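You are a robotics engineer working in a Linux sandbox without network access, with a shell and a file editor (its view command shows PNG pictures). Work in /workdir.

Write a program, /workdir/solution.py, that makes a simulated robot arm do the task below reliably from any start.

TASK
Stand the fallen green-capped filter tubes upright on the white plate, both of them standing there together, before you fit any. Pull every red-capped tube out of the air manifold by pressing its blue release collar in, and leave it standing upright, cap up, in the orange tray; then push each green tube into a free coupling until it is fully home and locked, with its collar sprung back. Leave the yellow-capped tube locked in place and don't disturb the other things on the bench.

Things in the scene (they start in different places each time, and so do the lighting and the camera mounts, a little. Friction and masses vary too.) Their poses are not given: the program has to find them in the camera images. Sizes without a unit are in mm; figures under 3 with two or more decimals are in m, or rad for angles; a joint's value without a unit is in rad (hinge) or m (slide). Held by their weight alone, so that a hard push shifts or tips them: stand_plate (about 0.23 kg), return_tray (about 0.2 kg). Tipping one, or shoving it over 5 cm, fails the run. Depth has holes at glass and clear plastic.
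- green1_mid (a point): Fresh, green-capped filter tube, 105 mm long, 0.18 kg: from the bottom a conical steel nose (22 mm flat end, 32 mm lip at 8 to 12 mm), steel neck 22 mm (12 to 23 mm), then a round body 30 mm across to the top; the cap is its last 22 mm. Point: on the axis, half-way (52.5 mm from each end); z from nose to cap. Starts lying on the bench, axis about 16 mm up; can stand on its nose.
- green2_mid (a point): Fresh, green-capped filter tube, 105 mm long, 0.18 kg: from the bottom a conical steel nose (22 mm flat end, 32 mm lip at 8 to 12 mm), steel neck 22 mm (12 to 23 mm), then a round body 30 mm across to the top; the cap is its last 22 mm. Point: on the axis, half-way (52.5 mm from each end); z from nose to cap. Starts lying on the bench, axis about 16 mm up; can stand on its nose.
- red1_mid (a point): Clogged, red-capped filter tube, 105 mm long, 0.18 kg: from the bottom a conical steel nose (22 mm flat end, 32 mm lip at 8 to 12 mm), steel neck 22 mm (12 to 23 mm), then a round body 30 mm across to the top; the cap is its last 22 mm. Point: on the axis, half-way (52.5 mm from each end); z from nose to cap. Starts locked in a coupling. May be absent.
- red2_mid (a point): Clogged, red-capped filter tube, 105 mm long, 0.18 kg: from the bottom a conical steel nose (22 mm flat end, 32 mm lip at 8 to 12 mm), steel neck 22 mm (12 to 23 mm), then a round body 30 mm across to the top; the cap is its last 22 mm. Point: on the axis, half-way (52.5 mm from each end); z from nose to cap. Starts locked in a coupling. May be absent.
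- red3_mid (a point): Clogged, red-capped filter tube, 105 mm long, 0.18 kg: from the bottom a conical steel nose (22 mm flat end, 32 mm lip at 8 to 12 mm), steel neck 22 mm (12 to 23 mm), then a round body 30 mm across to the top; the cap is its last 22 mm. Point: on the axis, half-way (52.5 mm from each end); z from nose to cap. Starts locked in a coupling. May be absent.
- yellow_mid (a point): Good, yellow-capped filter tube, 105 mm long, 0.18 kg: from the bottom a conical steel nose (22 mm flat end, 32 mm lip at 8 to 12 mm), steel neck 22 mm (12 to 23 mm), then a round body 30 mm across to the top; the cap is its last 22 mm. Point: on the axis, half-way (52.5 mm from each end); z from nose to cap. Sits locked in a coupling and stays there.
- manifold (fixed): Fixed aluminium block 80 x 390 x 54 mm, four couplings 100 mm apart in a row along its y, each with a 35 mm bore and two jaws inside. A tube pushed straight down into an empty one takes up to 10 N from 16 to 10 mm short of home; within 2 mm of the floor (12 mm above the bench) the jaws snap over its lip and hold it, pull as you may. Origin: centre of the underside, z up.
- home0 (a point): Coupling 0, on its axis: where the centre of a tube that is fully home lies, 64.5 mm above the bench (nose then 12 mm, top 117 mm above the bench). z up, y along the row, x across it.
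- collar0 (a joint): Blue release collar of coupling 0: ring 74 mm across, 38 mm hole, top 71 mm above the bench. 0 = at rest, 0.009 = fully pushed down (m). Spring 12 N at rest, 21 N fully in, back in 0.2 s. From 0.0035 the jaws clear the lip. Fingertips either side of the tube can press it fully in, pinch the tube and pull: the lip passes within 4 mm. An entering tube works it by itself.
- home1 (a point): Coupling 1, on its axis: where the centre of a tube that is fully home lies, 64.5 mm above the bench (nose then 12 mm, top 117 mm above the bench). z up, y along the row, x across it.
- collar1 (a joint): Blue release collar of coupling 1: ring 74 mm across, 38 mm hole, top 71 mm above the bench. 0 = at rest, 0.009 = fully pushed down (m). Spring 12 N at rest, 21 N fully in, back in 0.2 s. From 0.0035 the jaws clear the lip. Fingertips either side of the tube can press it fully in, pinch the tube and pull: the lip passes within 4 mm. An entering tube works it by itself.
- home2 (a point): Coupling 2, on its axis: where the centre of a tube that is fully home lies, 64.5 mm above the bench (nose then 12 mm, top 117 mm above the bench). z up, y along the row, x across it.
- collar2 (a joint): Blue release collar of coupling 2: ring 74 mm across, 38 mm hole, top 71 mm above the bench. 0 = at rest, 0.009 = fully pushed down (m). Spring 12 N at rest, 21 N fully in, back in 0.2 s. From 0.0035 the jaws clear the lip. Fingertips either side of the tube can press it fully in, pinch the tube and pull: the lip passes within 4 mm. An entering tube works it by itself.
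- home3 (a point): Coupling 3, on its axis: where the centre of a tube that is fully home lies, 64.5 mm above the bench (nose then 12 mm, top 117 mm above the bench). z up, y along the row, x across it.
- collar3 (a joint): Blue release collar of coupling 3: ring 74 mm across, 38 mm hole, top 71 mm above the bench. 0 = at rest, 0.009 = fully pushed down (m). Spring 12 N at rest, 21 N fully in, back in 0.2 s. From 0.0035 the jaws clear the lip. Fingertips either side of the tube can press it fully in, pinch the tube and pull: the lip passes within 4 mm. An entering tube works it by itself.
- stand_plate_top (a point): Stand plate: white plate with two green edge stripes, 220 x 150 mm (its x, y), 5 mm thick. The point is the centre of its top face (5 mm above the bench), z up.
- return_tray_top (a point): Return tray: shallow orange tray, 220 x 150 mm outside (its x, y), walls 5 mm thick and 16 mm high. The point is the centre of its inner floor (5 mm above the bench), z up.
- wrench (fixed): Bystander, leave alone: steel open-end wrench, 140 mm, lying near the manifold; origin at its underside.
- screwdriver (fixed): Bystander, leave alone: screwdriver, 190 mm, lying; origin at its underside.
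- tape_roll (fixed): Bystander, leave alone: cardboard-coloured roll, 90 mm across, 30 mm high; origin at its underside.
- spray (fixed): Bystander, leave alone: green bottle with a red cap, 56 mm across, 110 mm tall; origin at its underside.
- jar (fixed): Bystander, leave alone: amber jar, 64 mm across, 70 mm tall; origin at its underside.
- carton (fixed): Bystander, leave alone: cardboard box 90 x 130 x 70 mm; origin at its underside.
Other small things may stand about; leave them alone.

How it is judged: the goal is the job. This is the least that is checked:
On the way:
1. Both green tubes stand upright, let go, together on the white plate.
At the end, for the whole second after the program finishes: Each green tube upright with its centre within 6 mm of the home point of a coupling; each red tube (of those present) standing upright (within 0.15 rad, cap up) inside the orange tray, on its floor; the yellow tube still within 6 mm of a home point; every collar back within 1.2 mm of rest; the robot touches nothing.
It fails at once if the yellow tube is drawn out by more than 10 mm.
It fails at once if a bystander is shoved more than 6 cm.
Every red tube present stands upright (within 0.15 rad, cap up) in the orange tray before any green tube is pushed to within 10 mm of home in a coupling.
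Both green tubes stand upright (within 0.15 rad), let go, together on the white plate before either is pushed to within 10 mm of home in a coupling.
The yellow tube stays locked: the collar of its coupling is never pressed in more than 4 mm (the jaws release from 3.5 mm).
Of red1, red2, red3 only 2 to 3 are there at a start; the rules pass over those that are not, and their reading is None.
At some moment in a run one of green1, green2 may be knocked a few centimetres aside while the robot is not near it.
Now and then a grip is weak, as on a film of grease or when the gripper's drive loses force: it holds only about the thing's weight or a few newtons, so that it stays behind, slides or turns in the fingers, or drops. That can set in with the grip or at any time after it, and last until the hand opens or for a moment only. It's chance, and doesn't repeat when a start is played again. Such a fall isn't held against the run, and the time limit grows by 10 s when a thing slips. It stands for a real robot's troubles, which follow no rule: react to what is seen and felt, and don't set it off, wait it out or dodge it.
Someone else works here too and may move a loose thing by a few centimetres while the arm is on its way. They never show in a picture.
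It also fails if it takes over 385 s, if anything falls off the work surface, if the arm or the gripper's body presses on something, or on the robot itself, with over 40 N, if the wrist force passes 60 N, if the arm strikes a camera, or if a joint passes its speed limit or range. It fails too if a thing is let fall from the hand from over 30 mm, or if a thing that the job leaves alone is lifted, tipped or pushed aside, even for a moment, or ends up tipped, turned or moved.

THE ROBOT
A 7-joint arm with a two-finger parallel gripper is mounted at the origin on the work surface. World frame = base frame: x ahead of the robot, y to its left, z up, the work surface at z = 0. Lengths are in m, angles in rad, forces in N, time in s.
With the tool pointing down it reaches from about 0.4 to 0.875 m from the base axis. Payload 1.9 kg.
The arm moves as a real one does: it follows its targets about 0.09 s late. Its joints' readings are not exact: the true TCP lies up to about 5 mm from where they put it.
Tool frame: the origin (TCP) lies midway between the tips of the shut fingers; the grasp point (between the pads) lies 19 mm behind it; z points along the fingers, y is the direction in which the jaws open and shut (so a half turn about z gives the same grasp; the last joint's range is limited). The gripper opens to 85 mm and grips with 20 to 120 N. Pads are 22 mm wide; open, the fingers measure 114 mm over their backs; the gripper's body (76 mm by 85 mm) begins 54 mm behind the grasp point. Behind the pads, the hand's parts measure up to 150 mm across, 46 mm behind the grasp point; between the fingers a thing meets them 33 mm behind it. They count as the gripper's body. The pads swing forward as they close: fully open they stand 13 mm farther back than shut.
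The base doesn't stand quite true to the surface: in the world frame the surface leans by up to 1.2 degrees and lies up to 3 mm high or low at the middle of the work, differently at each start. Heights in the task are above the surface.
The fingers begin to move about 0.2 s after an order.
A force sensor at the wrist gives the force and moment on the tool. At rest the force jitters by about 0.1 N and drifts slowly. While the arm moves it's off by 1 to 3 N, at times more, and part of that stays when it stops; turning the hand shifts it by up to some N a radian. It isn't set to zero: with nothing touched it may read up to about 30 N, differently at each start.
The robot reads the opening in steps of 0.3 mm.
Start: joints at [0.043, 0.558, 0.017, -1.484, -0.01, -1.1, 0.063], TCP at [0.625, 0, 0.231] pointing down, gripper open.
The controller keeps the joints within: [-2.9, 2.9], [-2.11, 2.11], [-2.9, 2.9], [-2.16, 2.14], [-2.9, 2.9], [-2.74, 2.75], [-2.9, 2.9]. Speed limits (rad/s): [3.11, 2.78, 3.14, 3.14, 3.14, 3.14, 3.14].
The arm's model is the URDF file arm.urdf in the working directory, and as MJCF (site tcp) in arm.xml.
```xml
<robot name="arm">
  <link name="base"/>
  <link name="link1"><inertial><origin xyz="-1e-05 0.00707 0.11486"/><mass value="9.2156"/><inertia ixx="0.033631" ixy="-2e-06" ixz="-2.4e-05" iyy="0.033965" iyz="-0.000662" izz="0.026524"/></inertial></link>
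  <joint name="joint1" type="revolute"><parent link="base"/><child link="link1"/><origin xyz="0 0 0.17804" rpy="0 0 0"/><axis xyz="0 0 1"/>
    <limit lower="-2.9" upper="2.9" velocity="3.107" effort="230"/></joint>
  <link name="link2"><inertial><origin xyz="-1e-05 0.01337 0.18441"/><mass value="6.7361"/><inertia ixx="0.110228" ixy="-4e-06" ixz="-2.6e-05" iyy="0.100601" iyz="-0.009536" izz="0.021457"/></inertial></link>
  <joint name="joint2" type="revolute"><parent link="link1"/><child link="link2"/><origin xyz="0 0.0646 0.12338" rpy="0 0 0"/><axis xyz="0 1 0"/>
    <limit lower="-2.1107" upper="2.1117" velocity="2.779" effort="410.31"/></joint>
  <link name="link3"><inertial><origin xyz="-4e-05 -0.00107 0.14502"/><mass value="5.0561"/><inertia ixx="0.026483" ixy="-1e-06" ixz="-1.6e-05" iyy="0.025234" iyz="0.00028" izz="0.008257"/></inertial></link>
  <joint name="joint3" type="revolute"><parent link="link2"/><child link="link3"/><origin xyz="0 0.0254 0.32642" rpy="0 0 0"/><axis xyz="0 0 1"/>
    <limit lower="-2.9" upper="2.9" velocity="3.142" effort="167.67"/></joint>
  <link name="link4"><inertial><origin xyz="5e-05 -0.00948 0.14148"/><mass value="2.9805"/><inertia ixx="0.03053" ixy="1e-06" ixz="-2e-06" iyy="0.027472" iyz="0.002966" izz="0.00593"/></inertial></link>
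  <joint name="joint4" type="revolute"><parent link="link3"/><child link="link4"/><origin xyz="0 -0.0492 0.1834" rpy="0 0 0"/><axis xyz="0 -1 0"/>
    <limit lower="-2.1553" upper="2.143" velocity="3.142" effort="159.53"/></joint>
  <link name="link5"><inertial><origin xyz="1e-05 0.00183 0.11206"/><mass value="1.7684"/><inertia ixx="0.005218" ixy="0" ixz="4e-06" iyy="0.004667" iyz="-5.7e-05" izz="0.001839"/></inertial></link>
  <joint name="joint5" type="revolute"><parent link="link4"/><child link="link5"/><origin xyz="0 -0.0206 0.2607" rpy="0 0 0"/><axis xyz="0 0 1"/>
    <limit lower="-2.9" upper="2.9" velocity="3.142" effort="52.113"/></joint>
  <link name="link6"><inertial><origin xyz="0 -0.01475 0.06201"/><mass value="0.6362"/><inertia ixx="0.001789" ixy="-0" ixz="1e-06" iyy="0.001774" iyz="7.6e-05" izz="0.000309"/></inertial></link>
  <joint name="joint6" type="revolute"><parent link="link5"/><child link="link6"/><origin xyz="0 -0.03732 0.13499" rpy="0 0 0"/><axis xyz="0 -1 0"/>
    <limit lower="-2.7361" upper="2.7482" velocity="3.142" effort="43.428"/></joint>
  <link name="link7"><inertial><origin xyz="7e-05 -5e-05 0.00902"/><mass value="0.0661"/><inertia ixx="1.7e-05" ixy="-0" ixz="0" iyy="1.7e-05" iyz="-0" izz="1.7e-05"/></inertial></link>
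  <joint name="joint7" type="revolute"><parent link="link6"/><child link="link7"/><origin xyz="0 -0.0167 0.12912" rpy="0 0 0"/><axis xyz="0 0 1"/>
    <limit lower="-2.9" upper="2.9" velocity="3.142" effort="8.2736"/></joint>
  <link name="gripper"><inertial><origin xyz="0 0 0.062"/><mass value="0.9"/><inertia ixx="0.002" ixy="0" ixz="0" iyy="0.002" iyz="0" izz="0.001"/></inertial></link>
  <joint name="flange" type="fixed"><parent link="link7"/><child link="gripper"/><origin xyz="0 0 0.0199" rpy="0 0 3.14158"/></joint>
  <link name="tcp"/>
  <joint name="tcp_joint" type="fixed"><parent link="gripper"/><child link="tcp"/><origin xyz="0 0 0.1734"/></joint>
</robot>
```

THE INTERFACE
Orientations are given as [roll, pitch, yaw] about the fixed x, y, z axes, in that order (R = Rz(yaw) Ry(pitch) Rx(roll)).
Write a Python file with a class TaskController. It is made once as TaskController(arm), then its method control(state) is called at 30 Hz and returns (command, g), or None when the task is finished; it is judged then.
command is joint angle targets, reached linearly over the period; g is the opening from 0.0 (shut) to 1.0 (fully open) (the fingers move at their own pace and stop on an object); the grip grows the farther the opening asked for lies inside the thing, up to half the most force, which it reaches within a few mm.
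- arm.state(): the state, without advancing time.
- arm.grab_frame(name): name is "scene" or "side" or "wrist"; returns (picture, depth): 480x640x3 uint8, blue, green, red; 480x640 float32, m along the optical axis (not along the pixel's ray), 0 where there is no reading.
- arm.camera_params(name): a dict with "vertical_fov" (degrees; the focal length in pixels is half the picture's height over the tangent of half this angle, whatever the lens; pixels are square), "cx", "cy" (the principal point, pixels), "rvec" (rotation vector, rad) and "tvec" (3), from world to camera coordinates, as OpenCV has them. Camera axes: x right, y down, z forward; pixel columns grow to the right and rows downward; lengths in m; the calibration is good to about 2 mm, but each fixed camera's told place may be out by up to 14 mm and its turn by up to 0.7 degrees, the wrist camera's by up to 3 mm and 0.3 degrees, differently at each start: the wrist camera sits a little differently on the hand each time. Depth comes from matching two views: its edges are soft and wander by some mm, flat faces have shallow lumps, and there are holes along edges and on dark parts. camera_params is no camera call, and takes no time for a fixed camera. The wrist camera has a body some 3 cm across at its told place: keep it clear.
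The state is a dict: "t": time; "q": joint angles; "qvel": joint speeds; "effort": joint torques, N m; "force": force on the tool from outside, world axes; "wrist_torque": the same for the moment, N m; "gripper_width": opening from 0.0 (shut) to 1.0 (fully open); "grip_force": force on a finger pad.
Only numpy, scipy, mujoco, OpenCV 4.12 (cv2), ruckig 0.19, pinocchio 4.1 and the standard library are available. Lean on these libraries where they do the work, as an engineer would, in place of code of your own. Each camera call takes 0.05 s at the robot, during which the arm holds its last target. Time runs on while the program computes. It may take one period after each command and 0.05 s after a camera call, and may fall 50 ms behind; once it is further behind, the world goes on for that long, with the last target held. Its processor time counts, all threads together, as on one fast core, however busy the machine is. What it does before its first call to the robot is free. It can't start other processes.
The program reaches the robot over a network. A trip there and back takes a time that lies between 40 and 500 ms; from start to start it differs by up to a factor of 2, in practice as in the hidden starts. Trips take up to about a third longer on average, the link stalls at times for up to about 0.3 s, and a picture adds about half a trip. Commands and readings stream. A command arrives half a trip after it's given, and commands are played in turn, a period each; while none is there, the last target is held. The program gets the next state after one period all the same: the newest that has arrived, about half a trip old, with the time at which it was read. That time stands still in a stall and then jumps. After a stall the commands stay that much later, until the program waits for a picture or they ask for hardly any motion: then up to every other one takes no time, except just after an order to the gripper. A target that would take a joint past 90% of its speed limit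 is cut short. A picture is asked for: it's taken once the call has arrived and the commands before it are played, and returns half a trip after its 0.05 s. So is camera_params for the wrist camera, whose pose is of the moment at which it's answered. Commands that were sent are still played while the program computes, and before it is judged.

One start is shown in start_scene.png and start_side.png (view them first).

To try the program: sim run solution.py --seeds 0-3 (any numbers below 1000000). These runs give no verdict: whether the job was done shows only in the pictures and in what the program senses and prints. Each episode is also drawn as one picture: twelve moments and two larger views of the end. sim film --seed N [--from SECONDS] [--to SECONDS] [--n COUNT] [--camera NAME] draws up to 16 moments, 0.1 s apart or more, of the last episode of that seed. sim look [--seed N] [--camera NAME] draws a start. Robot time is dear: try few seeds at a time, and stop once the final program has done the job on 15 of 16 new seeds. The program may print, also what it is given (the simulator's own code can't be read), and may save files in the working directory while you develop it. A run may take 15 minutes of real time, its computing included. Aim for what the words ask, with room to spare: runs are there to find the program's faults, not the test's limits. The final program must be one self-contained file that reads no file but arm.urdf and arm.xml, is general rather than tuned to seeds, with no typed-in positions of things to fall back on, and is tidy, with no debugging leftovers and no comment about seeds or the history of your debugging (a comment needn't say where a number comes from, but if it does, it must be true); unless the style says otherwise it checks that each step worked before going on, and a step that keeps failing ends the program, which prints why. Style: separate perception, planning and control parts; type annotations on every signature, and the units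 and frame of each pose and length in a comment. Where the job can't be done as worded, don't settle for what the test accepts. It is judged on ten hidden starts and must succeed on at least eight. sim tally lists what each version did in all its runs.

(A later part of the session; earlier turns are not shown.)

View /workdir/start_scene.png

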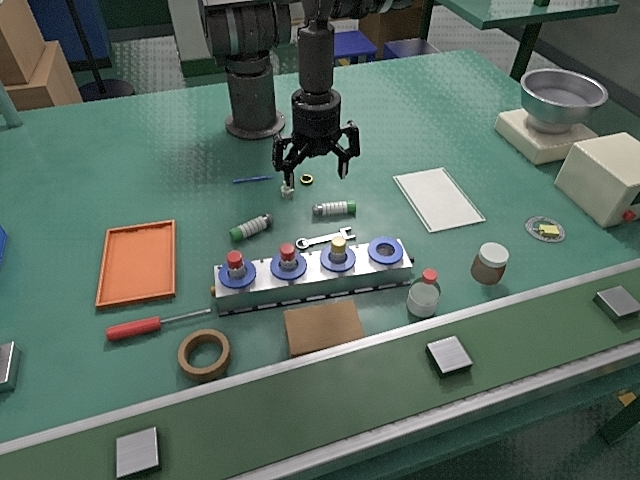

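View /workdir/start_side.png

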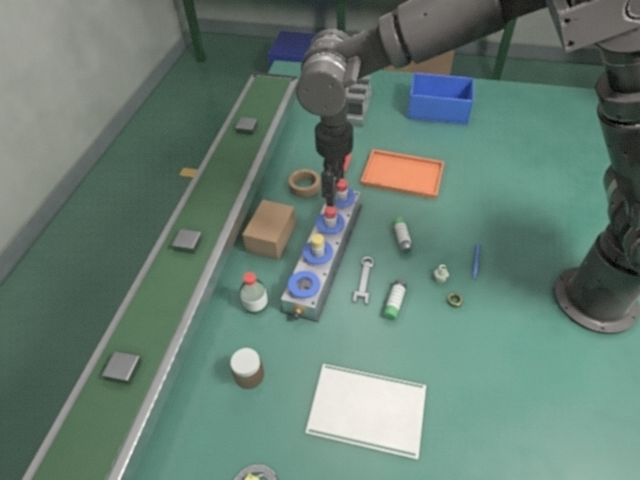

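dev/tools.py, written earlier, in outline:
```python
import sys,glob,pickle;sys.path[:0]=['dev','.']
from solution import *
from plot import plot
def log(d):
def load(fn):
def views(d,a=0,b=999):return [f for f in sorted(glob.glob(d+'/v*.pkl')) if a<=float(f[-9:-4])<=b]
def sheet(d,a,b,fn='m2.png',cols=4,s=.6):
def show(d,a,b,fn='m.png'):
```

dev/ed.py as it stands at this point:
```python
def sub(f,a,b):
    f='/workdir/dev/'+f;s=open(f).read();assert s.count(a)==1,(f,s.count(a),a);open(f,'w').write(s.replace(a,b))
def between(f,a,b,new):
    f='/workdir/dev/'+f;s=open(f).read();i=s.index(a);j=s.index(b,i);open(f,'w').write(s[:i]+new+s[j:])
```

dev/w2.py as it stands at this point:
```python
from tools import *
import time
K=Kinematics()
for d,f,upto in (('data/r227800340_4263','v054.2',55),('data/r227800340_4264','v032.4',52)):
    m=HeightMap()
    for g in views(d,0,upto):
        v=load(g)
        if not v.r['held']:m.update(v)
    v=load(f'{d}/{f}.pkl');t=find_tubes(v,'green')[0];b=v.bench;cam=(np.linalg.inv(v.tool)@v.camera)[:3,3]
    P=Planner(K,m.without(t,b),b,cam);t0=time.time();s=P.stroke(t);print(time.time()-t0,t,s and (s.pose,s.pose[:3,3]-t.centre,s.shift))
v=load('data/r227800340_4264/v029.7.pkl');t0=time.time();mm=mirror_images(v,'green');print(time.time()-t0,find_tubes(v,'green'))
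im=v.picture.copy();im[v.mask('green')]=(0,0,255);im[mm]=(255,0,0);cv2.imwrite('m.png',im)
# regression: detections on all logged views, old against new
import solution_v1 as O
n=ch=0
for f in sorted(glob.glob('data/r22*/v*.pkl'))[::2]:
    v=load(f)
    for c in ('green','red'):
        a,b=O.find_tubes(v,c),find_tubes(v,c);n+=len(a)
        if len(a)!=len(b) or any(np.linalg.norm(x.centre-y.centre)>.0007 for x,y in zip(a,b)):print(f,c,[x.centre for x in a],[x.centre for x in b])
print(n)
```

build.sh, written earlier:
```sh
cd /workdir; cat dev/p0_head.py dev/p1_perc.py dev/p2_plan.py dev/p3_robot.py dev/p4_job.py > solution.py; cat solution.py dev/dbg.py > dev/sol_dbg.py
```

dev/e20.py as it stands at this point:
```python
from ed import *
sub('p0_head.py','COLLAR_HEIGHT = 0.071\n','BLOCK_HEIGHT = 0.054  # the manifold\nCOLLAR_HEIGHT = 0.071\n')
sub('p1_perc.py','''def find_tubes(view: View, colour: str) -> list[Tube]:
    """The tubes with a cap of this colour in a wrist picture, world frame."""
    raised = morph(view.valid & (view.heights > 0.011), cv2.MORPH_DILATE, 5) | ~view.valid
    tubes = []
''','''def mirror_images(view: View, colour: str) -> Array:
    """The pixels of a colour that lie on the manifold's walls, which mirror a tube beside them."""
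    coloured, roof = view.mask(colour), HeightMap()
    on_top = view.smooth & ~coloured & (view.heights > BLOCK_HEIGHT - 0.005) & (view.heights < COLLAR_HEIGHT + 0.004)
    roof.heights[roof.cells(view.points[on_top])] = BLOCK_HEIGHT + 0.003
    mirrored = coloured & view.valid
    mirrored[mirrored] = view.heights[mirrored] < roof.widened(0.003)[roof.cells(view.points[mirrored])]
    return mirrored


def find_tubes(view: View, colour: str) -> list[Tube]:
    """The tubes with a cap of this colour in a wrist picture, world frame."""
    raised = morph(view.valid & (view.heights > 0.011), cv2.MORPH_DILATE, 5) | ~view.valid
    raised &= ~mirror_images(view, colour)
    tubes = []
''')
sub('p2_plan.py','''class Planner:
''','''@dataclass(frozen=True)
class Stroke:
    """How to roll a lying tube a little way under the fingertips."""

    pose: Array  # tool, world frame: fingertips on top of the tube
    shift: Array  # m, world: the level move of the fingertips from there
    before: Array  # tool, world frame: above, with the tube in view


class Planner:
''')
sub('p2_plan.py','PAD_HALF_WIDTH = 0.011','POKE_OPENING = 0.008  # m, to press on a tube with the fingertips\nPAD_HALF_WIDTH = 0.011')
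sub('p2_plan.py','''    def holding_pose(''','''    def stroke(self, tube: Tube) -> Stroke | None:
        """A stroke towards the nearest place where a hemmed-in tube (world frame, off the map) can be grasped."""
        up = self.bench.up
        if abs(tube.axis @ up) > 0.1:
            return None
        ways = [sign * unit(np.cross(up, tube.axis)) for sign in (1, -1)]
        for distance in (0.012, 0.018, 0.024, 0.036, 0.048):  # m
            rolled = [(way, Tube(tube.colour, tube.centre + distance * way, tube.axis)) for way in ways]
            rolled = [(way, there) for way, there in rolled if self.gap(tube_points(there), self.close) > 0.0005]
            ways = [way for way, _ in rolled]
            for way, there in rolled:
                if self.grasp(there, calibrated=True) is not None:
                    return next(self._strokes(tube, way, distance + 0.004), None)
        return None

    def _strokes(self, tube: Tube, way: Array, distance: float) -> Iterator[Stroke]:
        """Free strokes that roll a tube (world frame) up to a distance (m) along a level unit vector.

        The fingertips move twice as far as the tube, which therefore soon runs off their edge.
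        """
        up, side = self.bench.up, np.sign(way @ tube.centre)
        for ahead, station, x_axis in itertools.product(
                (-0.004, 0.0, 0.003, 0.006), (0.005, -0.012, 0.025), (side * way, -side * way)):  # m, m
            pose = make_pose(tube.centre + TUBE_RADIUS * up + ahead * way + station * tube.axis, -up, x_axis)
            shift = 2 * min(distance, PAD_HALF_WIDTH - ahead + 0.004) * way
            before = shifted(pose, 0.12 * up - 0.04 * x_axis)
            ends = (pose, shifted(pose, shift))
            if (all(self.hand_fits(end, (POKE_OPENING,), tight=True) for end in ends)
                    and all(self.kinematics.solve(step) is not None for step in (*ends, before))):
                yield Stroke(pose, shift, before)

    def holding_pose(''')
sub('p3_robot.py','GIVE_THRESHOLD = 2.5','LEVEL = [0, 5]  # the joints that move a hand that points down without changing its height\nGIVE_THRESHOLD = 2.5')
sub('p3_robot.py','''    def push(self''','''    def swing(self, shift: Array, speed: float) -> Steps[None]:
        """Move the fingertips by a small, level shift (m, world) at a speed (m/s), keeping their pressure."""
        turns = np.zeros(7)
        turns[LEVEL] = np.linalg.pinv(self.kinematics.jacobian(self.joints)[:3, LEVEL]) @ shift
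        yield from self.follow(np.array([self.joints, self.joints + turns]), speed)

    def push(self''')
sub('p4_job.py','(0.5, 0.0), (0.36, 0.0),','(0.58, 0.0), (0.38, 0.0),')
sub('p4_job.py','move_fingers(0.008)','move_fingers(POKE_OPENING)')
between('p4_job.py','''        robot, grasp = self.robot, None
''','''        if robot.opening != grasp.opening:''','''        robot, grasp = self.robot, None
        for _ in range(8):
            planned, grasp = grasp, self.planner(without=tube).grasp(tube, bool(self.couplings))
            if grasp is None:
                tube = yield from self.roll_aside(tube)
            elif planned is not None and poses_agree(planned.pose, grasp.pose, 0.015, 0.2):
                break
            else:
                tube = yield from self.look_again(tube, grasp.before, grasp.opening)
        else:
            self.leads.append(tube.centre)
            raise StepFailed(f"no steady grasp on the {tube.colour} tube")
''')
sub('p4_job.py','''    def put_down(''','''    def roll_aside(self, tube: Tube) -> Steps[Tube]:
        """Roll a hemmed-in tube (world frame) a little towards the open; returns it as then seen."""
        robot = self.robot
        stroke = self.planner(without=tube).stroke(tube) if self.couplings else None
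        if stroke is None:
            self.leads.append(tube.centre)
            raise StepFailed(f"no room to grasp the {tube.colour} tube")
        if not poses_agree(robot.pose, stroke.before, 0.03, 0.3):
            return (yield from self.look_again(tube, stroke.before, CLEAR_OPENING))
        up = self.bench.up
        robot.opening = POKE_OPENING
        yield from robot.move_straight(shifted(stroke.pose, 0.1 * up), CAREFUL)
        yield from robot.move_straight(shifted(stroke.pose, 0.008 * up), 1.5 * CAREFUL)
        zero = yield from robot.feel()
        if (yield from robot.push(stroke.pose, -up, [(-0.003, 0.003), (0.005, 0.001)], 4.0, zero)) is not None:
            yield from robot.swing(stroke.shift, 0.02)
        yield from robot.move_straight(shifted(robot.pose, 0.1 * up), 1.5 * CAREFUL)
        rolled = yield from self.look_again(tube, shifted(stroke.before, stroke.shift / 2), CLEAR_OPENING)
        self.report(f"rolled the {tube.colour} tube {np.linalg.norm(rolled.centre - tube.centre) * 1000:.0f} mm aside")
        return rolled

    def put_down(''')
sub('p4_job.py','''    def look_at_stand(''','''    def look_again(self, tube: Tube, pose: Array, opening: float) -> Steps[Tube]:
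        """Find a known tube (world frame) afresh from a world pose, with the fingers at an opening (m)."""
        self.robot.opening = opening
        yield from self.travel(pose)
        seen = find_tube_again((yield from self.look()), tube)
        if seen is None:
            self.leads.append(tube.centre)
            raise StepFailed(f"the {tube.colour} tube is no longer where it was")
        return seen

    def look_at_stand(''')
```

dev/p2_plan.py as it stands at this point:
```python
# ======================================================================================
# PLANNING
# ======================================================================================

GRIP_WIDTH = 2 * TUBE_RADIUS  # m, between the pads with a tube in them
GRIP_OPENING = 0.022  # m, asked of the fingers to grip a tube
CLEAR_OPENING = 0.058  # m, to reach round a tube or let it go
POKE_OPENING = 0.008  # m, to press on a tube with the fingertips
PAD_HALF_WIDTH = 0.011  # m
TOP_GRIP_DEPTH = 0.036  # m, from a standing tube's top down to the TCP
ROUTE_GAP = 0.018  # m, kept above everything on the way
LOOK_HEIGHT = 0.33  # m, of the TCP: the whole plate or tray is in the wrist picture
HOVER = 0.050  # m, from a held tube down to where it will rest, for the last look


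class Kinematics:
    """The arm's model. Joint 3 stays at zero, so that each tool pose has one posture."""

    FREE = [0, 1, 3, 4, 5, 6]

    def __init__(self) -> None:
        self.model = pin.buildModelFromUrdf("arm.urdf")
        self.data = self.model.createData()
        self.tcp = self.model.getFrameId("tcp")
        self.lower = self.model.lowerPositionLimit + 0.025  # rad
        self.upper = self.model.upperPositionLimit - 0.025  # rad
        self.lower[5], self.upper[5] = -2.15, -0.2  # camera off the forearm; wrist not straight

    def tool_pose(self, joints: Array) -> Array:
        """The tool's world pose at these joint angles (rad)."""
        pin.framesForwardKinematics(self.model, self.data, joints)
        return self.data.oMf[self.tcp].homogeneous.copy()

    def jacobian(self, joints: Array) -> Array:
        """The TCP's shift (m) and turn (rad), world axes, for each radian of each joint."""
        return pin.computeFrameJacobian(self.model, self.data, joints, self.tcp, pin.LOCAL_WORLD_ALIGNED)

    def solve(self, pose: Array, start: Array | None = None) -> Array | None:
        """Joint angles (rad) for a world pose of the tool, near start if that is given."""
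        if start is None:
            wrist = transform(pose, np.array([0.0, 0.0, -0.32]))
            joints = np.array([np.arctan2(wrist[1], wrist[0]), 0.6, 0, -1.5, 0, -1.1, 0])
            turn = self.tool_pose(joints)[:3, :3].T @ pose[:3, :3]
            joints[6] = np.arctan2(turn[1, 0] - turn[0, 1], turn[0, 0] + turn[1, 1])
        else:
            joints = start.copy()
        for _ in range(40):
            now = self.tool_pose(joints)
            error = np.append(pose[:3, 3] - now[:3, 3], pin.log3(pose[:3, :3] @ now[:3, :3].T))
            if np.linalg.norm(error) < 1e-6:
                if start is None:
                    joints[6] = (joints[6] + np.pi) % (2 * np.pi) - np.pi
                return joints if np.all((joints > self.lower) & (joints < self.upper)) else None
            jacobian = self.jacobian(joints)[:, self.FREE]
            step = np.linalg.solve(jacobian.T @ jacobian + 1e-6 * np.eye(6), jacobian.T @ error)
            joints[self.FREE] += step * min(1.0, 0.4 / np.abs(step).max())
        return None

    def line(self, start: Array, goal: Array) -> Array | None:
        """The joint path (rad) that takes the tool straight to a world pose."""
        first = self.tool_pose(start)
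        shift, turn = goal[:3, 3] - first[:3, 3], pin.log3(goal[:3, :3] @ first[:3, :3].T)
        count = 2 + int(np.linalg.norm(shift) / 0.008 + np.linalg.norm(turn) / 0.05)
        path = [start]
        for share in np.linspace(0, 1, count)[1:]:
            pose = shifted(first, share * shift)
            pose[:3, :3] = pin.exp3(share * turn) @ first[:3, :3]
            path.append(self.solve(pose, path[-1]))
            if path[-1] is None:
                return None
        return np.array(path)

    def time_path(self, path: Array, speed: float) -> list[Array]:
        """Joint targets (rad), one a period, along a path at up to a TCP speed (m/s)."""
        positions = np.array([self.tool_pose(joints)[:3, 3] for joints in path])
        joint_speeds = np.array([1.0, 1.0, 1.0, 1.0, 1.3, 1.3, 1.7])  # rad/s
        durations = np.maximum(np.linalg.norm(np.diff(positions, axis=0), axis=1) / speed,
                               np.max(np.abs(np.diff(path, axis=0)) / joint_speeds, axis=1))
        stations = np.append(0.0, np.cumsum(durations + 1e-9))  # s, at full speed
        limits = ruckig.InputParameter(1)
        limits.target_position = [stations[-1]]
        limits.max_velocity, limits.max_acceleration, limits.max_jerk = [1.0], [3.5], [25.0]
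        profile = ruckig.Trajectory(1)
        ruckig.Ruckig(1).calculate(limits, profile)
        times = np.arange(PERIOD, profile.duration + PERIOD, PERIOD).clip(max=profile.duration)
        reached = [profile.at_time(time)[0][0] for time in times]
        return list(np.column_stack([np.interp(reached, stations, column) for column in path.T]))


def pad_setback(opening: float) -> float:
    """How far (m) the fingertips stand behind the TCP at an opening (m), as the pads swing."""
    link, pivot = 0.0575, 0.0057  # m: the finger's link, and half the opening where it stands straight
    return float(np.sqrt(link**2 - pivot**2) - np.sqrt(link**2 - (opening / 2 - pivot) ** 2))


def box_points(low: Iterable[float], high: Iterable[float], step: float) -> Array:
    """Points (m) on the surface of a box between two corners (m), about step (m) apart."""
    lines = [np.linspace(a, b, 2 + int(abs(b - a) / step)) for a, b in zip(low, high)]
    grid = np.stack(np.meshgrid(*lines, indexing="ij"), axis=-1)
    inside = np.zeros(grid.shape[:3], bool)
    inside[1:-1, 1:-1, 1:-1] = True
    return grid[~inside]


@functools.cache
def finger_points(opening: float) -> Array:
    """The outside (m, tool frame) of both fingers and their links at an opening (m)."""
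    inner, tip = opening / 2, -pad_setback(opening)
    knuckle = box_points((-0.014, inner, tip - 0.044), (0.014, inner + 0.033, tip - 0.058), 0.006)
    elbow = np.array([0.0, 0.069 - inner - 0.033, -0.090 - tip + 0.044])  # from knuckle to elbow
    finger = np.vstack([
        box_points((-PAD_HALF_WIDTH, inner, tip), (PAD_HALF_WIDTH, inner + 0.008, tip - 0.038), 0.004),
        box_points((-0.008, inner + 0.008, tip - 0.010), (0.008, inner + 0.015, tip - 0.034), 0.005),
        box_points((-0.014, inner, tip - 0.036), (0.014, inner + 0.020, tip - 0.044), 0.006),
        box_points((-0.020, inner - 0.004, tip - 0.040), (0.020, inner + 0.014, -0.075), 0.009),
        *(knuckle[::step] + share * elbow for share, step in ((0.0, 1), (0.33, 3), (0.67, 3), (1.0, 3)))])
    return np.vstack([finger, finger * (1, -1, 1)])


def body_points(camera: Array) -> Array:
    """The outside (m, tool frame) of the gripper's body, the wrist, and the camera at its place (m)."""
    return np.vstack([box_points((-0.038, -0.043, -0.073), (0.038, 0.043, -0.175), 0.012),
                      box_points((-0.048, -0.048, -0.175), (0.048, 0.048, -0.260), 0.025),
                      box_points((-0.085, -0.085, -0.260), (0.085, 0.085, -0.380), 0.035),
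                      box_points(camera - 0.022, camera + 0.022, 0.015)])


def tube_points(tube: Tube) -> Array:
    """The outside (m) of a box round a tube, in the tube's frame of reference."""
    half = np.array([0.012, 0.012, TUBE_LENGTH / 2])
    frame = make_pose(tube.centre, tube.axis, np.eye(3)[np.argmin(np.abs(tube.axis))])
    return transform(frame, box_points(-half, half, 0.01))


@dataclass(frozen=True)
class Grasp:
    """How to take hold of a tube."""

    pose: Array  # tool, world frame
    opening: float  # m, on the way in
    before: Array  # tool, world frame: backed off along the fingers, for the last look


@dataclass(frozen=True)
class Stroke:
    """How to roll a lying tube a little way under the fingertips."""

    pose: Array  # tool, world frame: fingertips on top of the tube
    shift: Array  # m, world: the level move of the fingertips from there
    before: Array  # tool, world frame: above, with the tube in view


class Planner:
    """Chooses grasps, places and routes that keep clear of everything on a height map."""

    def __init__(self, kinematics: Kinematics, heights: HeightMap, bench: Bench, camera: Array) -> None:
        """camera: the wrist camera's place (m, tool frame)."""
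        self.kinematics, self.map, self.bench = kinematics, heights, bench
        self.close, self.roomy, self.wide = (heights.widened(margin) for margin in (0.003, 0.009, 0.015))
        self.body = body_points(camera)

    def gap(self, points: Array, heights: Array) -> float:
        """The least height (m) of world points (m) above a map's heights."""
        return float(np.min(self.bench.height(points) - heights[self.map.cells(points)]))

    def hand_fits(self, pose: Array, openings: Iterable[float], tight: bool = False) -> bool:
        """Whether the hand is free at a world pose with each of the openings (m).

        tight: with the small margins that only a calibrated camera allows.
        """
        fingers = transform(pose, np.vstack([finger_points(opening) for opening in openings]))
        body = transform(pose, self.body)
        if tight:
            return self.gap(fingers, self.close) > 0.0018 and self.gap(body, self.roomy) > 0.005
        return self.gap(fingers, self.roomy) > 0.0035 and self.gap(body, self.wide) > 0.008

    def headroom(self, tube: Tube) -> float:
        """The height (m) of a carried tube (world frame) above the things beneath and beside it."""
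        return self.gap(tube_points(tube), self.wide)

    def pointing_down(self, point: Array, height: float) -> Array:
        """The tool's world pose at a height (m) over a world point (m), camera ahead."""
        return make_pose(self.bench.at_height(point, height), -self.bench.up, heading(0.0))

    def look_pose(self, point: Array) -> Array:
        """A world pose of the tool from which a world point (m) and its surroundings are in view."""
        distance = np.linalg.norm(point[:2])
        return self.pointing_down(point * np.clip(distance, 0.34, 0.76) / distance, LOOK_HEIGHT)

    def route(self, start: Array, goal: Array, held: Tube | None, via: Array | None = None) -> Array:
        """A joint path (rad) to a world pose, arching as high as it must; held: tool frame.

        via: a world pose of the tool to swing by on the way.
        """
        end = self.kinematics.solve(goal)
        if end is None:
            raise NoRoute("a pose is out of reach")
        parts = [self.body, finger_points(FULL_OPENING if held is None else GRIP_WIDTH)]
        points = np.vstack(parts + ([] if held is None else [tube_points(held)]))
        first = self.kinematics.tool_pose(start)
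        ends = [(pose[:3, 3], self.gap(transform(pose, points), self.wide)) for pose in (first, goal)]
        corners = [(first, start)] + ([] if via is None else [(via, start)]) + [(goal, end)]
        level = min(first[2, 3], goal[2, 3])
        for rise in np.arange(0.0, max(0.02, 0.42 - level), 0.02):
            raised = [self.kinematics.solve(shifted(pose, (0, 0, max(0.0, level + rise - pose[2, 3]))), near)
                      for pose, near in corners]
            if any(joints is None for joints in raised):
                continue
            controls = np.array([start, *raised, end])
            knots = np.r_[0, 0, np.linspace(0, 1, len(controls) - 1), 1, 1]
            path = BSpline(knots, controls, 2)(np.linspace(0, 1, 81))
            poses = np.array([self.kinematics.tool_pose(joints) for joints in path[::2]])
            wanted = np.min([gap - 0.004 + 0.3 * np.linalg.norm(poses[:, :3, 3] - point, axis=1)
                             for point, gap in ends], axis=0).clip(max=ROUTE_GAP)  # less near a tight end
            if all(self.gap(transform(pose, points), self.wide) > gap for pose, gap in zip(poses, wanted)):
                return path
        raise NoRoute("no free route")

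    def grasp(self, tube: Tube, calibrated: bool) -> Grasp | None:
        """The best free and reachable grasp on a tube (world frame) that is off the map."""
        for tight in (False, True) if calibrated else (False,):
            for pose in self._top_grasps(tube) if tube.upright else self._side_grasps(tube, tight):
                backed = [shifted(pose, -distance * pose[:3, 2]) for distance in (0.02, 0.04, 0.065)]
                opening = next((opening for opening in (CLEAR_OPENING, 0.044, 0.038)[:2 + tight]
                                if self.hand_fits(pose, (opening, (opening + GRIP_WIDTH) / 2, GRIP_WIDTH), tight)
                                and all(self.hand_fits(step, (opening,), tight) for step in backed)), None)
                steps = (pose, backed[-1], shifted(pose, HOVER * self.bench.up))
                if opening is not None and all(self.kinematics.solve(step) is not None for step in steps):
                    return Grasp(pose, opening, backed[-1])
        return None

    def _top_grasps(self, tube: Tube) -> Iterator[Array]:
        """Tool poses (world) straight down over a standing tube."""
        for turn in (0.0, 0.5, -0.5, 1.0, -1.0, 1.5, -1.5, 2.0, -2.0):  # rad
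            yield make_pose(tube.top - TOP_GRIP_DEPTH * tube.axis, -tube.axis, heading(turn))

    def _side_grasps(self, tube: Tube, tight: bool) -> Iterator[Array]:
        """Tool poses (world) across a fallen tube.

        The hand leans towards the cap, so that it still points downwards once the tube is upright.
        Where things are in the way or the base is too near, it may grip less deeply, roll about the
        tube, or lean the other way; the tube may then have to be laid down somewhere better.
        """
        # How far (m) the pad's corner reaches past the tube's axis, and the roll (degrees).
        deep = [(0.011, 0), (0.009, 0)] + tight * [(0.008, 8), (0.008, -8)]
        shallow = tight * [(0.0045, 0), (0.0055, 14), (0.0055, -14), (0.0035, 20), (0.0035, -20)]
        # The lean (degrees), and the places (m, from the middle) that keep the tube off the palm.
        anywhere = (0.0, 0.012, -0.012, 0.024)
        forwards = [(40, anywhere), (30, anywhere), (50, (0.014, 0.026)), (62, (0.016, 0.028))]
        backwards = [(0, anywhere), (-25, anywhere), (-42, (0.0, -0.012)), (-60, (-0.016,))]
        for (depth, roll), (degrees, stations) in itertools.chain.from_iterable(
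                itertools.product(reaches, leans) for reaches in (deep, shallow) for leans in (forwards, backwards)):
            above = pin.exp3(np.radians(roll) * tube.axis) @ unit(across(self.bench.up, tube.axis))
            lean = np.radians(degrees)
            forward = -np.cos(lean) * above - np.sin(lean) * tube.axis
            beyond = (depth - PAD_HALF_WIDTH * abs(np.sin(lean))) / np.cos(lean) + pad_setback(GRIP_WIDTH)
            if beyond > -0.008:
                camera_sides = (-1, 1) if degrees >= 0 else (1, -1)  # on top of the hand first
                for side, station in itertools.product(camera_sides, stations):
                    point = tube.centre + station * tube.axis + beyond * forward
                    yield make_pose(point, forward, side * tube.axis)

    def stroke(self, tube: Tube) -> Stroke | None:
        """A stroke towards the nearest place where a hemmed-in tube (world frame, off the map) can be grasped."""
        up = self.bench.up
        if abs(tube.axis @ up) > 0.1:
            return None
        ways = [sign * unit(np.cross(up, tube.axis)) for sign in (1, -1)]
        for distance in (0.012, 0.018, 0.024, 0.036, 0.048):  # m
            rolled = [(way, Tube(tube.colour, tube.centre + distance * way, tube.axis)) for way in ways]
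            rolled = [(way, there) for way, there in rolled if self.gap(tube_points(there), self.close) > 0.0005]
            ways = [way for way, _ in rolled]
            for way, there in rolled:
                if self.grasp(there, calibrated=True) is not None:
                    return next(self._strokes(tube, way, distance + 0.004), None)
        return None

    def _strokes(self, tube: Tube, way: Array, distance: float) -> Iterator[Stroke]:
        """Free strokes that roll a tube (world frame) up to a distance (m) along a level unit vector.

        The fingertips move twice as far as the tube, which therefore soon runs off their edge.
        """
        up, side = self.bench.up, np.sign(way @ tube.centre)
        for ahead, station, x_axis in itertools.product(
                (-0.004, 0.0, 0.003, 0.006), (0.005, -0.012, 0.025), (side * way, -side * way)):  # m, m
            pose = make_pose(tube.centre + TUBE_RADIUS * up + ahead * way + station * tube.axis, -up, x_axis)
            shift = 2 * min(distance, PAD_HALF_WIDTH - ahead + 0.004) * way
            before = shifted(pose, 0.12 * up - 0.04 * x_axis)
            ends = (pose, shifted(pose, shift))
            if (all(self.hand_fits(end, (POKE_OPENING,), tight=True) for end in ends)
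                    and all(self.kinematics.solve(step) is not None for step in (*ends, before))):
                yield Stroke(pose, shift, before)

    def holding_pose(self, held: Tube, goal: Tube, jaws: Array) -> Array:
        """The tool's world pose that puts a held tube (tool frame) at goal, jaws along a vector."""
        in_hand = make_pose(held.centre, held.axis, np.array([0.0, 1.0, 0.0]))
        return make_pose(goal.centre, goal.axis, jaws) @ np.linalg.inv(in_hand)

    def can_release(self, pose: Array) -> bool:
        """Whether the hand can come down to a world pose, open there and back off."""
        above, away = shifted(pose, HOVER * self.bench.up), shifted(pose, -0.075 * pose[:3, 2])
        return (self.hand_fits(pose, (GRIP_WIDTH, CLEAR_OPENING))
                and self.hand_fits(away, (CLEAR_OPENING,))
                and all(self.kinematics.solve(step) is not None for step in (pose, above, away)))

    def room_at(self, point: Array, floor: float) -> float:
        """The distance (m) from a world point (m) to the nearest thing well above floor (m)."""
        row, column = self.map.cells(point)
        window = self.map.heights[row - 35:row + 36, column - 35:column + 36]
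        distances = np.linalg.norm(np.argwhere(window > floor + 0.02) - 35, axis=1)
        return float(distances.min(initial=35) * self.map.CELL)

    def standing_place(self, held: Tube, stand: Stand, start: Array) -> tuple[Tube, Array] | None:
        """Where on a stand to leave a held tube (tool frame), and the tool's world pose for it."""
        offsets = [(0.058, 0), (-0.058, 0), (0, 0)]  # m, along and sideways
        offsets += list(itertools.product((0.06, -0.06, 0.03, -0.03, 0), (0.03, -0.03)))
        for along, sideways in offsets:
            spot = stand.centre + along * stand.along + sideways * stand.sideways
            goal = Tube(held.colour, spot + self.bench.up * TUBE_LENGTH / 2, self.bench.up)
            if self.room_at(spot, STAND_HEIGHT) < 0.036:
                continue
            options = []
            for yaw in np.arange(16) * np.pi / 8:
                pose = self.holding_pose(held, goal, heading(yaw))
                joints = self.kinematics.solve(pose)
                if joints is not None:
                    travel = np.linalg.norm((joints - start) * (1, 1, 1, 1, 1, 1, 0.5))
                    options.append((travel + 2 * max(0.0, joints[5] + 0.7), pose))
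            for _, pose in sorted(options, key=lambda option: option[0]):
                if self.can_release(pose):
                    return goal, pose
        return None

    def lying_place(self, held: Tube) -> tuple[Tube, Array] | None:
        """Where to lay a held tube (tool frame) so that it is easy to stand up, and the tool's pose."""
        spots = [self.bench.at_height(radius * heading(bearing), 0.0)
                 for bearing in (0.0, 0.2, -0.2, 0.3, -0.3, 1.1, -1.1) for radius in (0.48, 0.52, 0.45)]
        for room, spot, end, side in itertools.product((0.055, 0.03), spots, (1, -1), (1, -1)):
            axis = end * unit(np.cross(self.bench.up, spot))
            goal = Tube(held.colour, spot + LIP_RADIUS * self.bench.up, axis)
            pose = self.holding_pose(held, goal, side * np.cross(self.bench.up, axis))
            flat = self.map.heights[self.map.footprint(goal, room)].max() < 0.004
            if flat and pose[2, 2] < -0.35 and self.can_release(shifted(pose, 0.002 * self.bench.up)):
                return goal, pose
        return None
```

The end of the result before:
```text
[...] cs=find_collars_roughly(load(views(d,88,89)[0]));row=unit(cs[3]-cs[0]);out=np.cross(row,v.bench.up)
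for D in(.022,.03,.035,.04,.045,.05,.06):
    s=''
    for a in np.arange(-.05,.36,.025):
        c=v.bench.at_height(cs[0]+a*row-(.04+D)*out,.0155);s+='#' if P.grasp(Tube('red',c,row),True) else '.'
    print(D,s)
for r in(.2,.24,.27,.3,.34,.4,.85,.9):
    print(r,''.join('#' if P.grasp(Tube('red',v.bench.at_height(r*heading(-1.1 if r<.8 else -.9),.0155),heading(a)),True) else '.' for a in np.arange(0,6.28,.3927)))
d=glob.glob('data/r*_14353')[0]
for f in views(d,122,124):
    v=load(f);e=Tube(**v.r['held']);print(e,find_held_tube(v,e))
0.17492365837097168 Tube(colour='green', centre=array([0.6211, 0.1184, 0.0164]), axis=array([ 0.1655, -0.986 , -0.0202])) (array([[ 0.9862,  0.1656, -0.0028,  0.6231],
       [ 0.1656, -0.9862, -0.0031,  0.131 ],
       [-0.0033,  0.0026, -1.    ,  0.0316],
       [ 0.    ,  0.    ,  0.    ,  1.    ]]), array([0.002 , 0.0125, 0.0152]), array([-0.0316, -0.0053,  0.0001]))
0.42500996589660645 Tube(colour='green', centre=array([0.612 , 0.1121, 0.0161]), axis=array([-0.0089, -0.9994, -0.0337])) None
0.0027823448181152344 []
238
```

```bash
cd /workdir && cat > dev/w3.py <<'E'
from tools import *
K=Kinematics()
for d,f,upto in (('data/r227800340_4264','v032.4',52),('data/r227800340_4264','v032.4',32.5)):
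    m=HeightMap()
    for g in views(d,0,upto):
        v=load(g)
        if not v.r['held']:m.update(v)
    v=load(f'{d}/{f}.pkl');t=find_tubes(v,'green')[0];b=v.bench;cam=(np.linalg.inv(v.tool)@v.camera)[:3,3]
    P=Planner(K,m.without(t,b),b,cam);way=-unit(np.cross(b.up,t.axis));print(way)
    for D in (.012,.018,.024,.036):
        th=Tube('green',t.centre+D*way,t.axis);print(D,P.gap(tube_points(th),P.close),P.grasp(th,True) is not None)
    for ahead in (0,.003,.006,.009):
      for st in (.005,-.012,.025):
        pose=make_pose(t.centre+.015*b.up+ahead*way+st*t.axis,-b.up,-way);fp=transform(pose,finger_points(.008));gg=b.height(fp)-P.close[P.map.cells(fp)]
        print(ahead,st,gg.min().round(4),finger_points(.008)[gg.argmin()],P.gap(transform(pose,P.body),P.roomy))
E
python3 dev/w3.py
```

View /workdir/m.png

```text
[-0.9999  0.0094 -0.0128]
0.012 0.0015124302791978995 False
0.018 0.0015124302791978978 True
0.024 0.0015124302791978987 True
0.036 0.0015124302791978978 True
0 0.005 -0.0094 [0.0073 0.012  0.0003] -0.014274308290637541
0 -0.012 -0.0007 [ 0.02   -0.018  -0.0397] -0.013692231245395967
0 0.025 -0.0227 [0.011  0.004  0.0003] -0.014891090217259595
0.003 0.005 -0.0094 [0.011  0.012  0.0003] -0.014086739924109984
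0.003 -0.012 0.003 [ 0.02   -0.018  -0.0397] -0.013657526440975495
0.003 0.025 -0.0134 [0.011  0.0093 0.0003] -0.014889629903462598
0.006 0.005 0.0152 [ 0.02    0.     -0.0397] -0.014078693297065306
0.006 -0.012 0.0151 [ 0.02   -0.018  -0.0397] -0.009727687902805635
0.006 0.025 -0.0016 [ 0.02    0.018  -0.0397] -0.014670567932751843
0.009 0.005 0.0178 [ 0.02    0.018  -0.0397] -0.013322489168799925
0.009 -0.012 0.0303 [-0.011   0.004   0.0003] 0.028923741213920287
0.009 0.025 0.0173 [ 0.02    0.     -0.0397] -0.014434131208089063
[-0.9999  0.0094 -0.0128]
0.012 -2.3470406300841323e-06 False
0.018 -0.00010743153358595044 False
0.024 -0.0002125160265418185 True
0.036 -0.00031760051949768307 True
0 0.005 -0.0216 [0.011  0.012  0.0003] -0.014274308290637541
0 -0.012 -0.0241 [ 0.0073 -0.0093  0.0003] -0.013692231245395967
0 0.025 -0.0227 [0.011  0.004  0.0003] -0.014891090217259595
0.003 0.005 -0.0105 [0.011  0.012  0.0003] -0.014086739924109984
0.003 -0.012 -0.0241 [ 0.011  -0.0093  0.0003] -0.013657526440975495
0.003 0.025 -0.0124 [ 0.011  -0.004   0.0003] -0.014889629903462598
0.006 0.005 0.0115 [ 0.014  -0.024  -0.0357] -0.014078693297065306
0.006 -0.012 0.0119 [ 0.014  -0.009  -0.0357] -0.009727687902805635
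0.006 0.025 -0.0093 [ 0.011  -0.004   0.0003] -0.014670567932751843
0.009 0.005 0.0178 [ 0.02    0.018  -0.0397] -0.013322489168799925
0.009 -0.012 0.0159 [ 0.02   -0.006  -0.0397] 0.028923741213920287
0.009 0.025 0.0173 [ 0.02    0.     -0.0397] -0.014434131208089063
```

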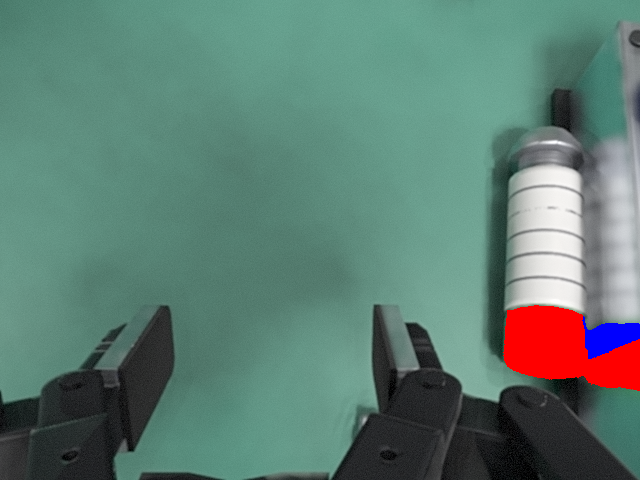

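```bash
cd /workdir && cat > dev/e21.py <<'E'
from ed import *
sub('p2_plan.py','''        self.close, self.roomy, self.wide = (heights.widened(margin) for margin in (0.003, 0.009, 0.015))
''','''        self.close, self.snug, self.roomy, self.wide = map(heights.widened, (0.003, 0.006, 0.009, 0.015))  # m
''')
sub('p2_plan.py','self.gap(body, self.roomy) > 0.005','self.gap(body, self.snug) > 0.005')
sub('p2_plan.py','''        ways = [sign''','''        tube = Tube(tube.colour, tube.centre, unit(across(tube.axis, up)))
        ways = [sign''')
sub('p2_plan.py','(-0.004, 0.0, 0.003, 0.006), (0.005','(-0.004, 0.0, 0.003, 0.006, 0.008), (0.005')
E
cd dev && python3 e21.py && cd .. && sh dev/build.sh && sed -i '/^# regression/,$d' dev/w2.py && sed -i "s/,52))/,52),('data\/r227800340_4264','v032.4',33))/" dev/w2.py && python3 dev/w2.py
```

```text
0.17931199073791504 Tube(colour='green', centre=array([0.6211, 0.1184, 0.0164]), axis=array([ 0.1655, -0.986 , -0.0202])) (array([[ 0.9862,  0.1656, -0.0028,  0.6259],
       [ 0.1656, -0.9862, -0.0031,  0.1142],
       [-0.0033,  0.0026, -1.    ,  0.0314],
       [ 0.    ,  0.    ,  0.    ,  1.    ]]), array([ 0.0048, -0.0042,  0.015 ]), array([-0.0316, -0.0053,  0.0001]))
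0.37904810905456543 Tube(colour='green', centre=array([0.612 , 0.1121, 0.0161]), axis=array([-0.0089, -0.9994, -0.0337])) (array([[ 0.9999, -0.0093,  0.0129,  0.6059],
       [-0.0094, -0.9999,  0.004 ,  0.1241],
       [ 0.0128, -0.0041, -0.9999,  0.0311],
       [ 0.    ,  0.    ,  0.    ,  1.    ]]), array([-0.0061,  0.012 ,  0.015 ]), array([-0.018 ,  0.0002, -0.0002]))
0.0004329681396484375 Tube(colour='green', centre=array([0.612 , 0.1121, 0.0161]), axis=array([-0.0089, -0.9994, -0.0337])) None
0.0026824474334716797 []
```

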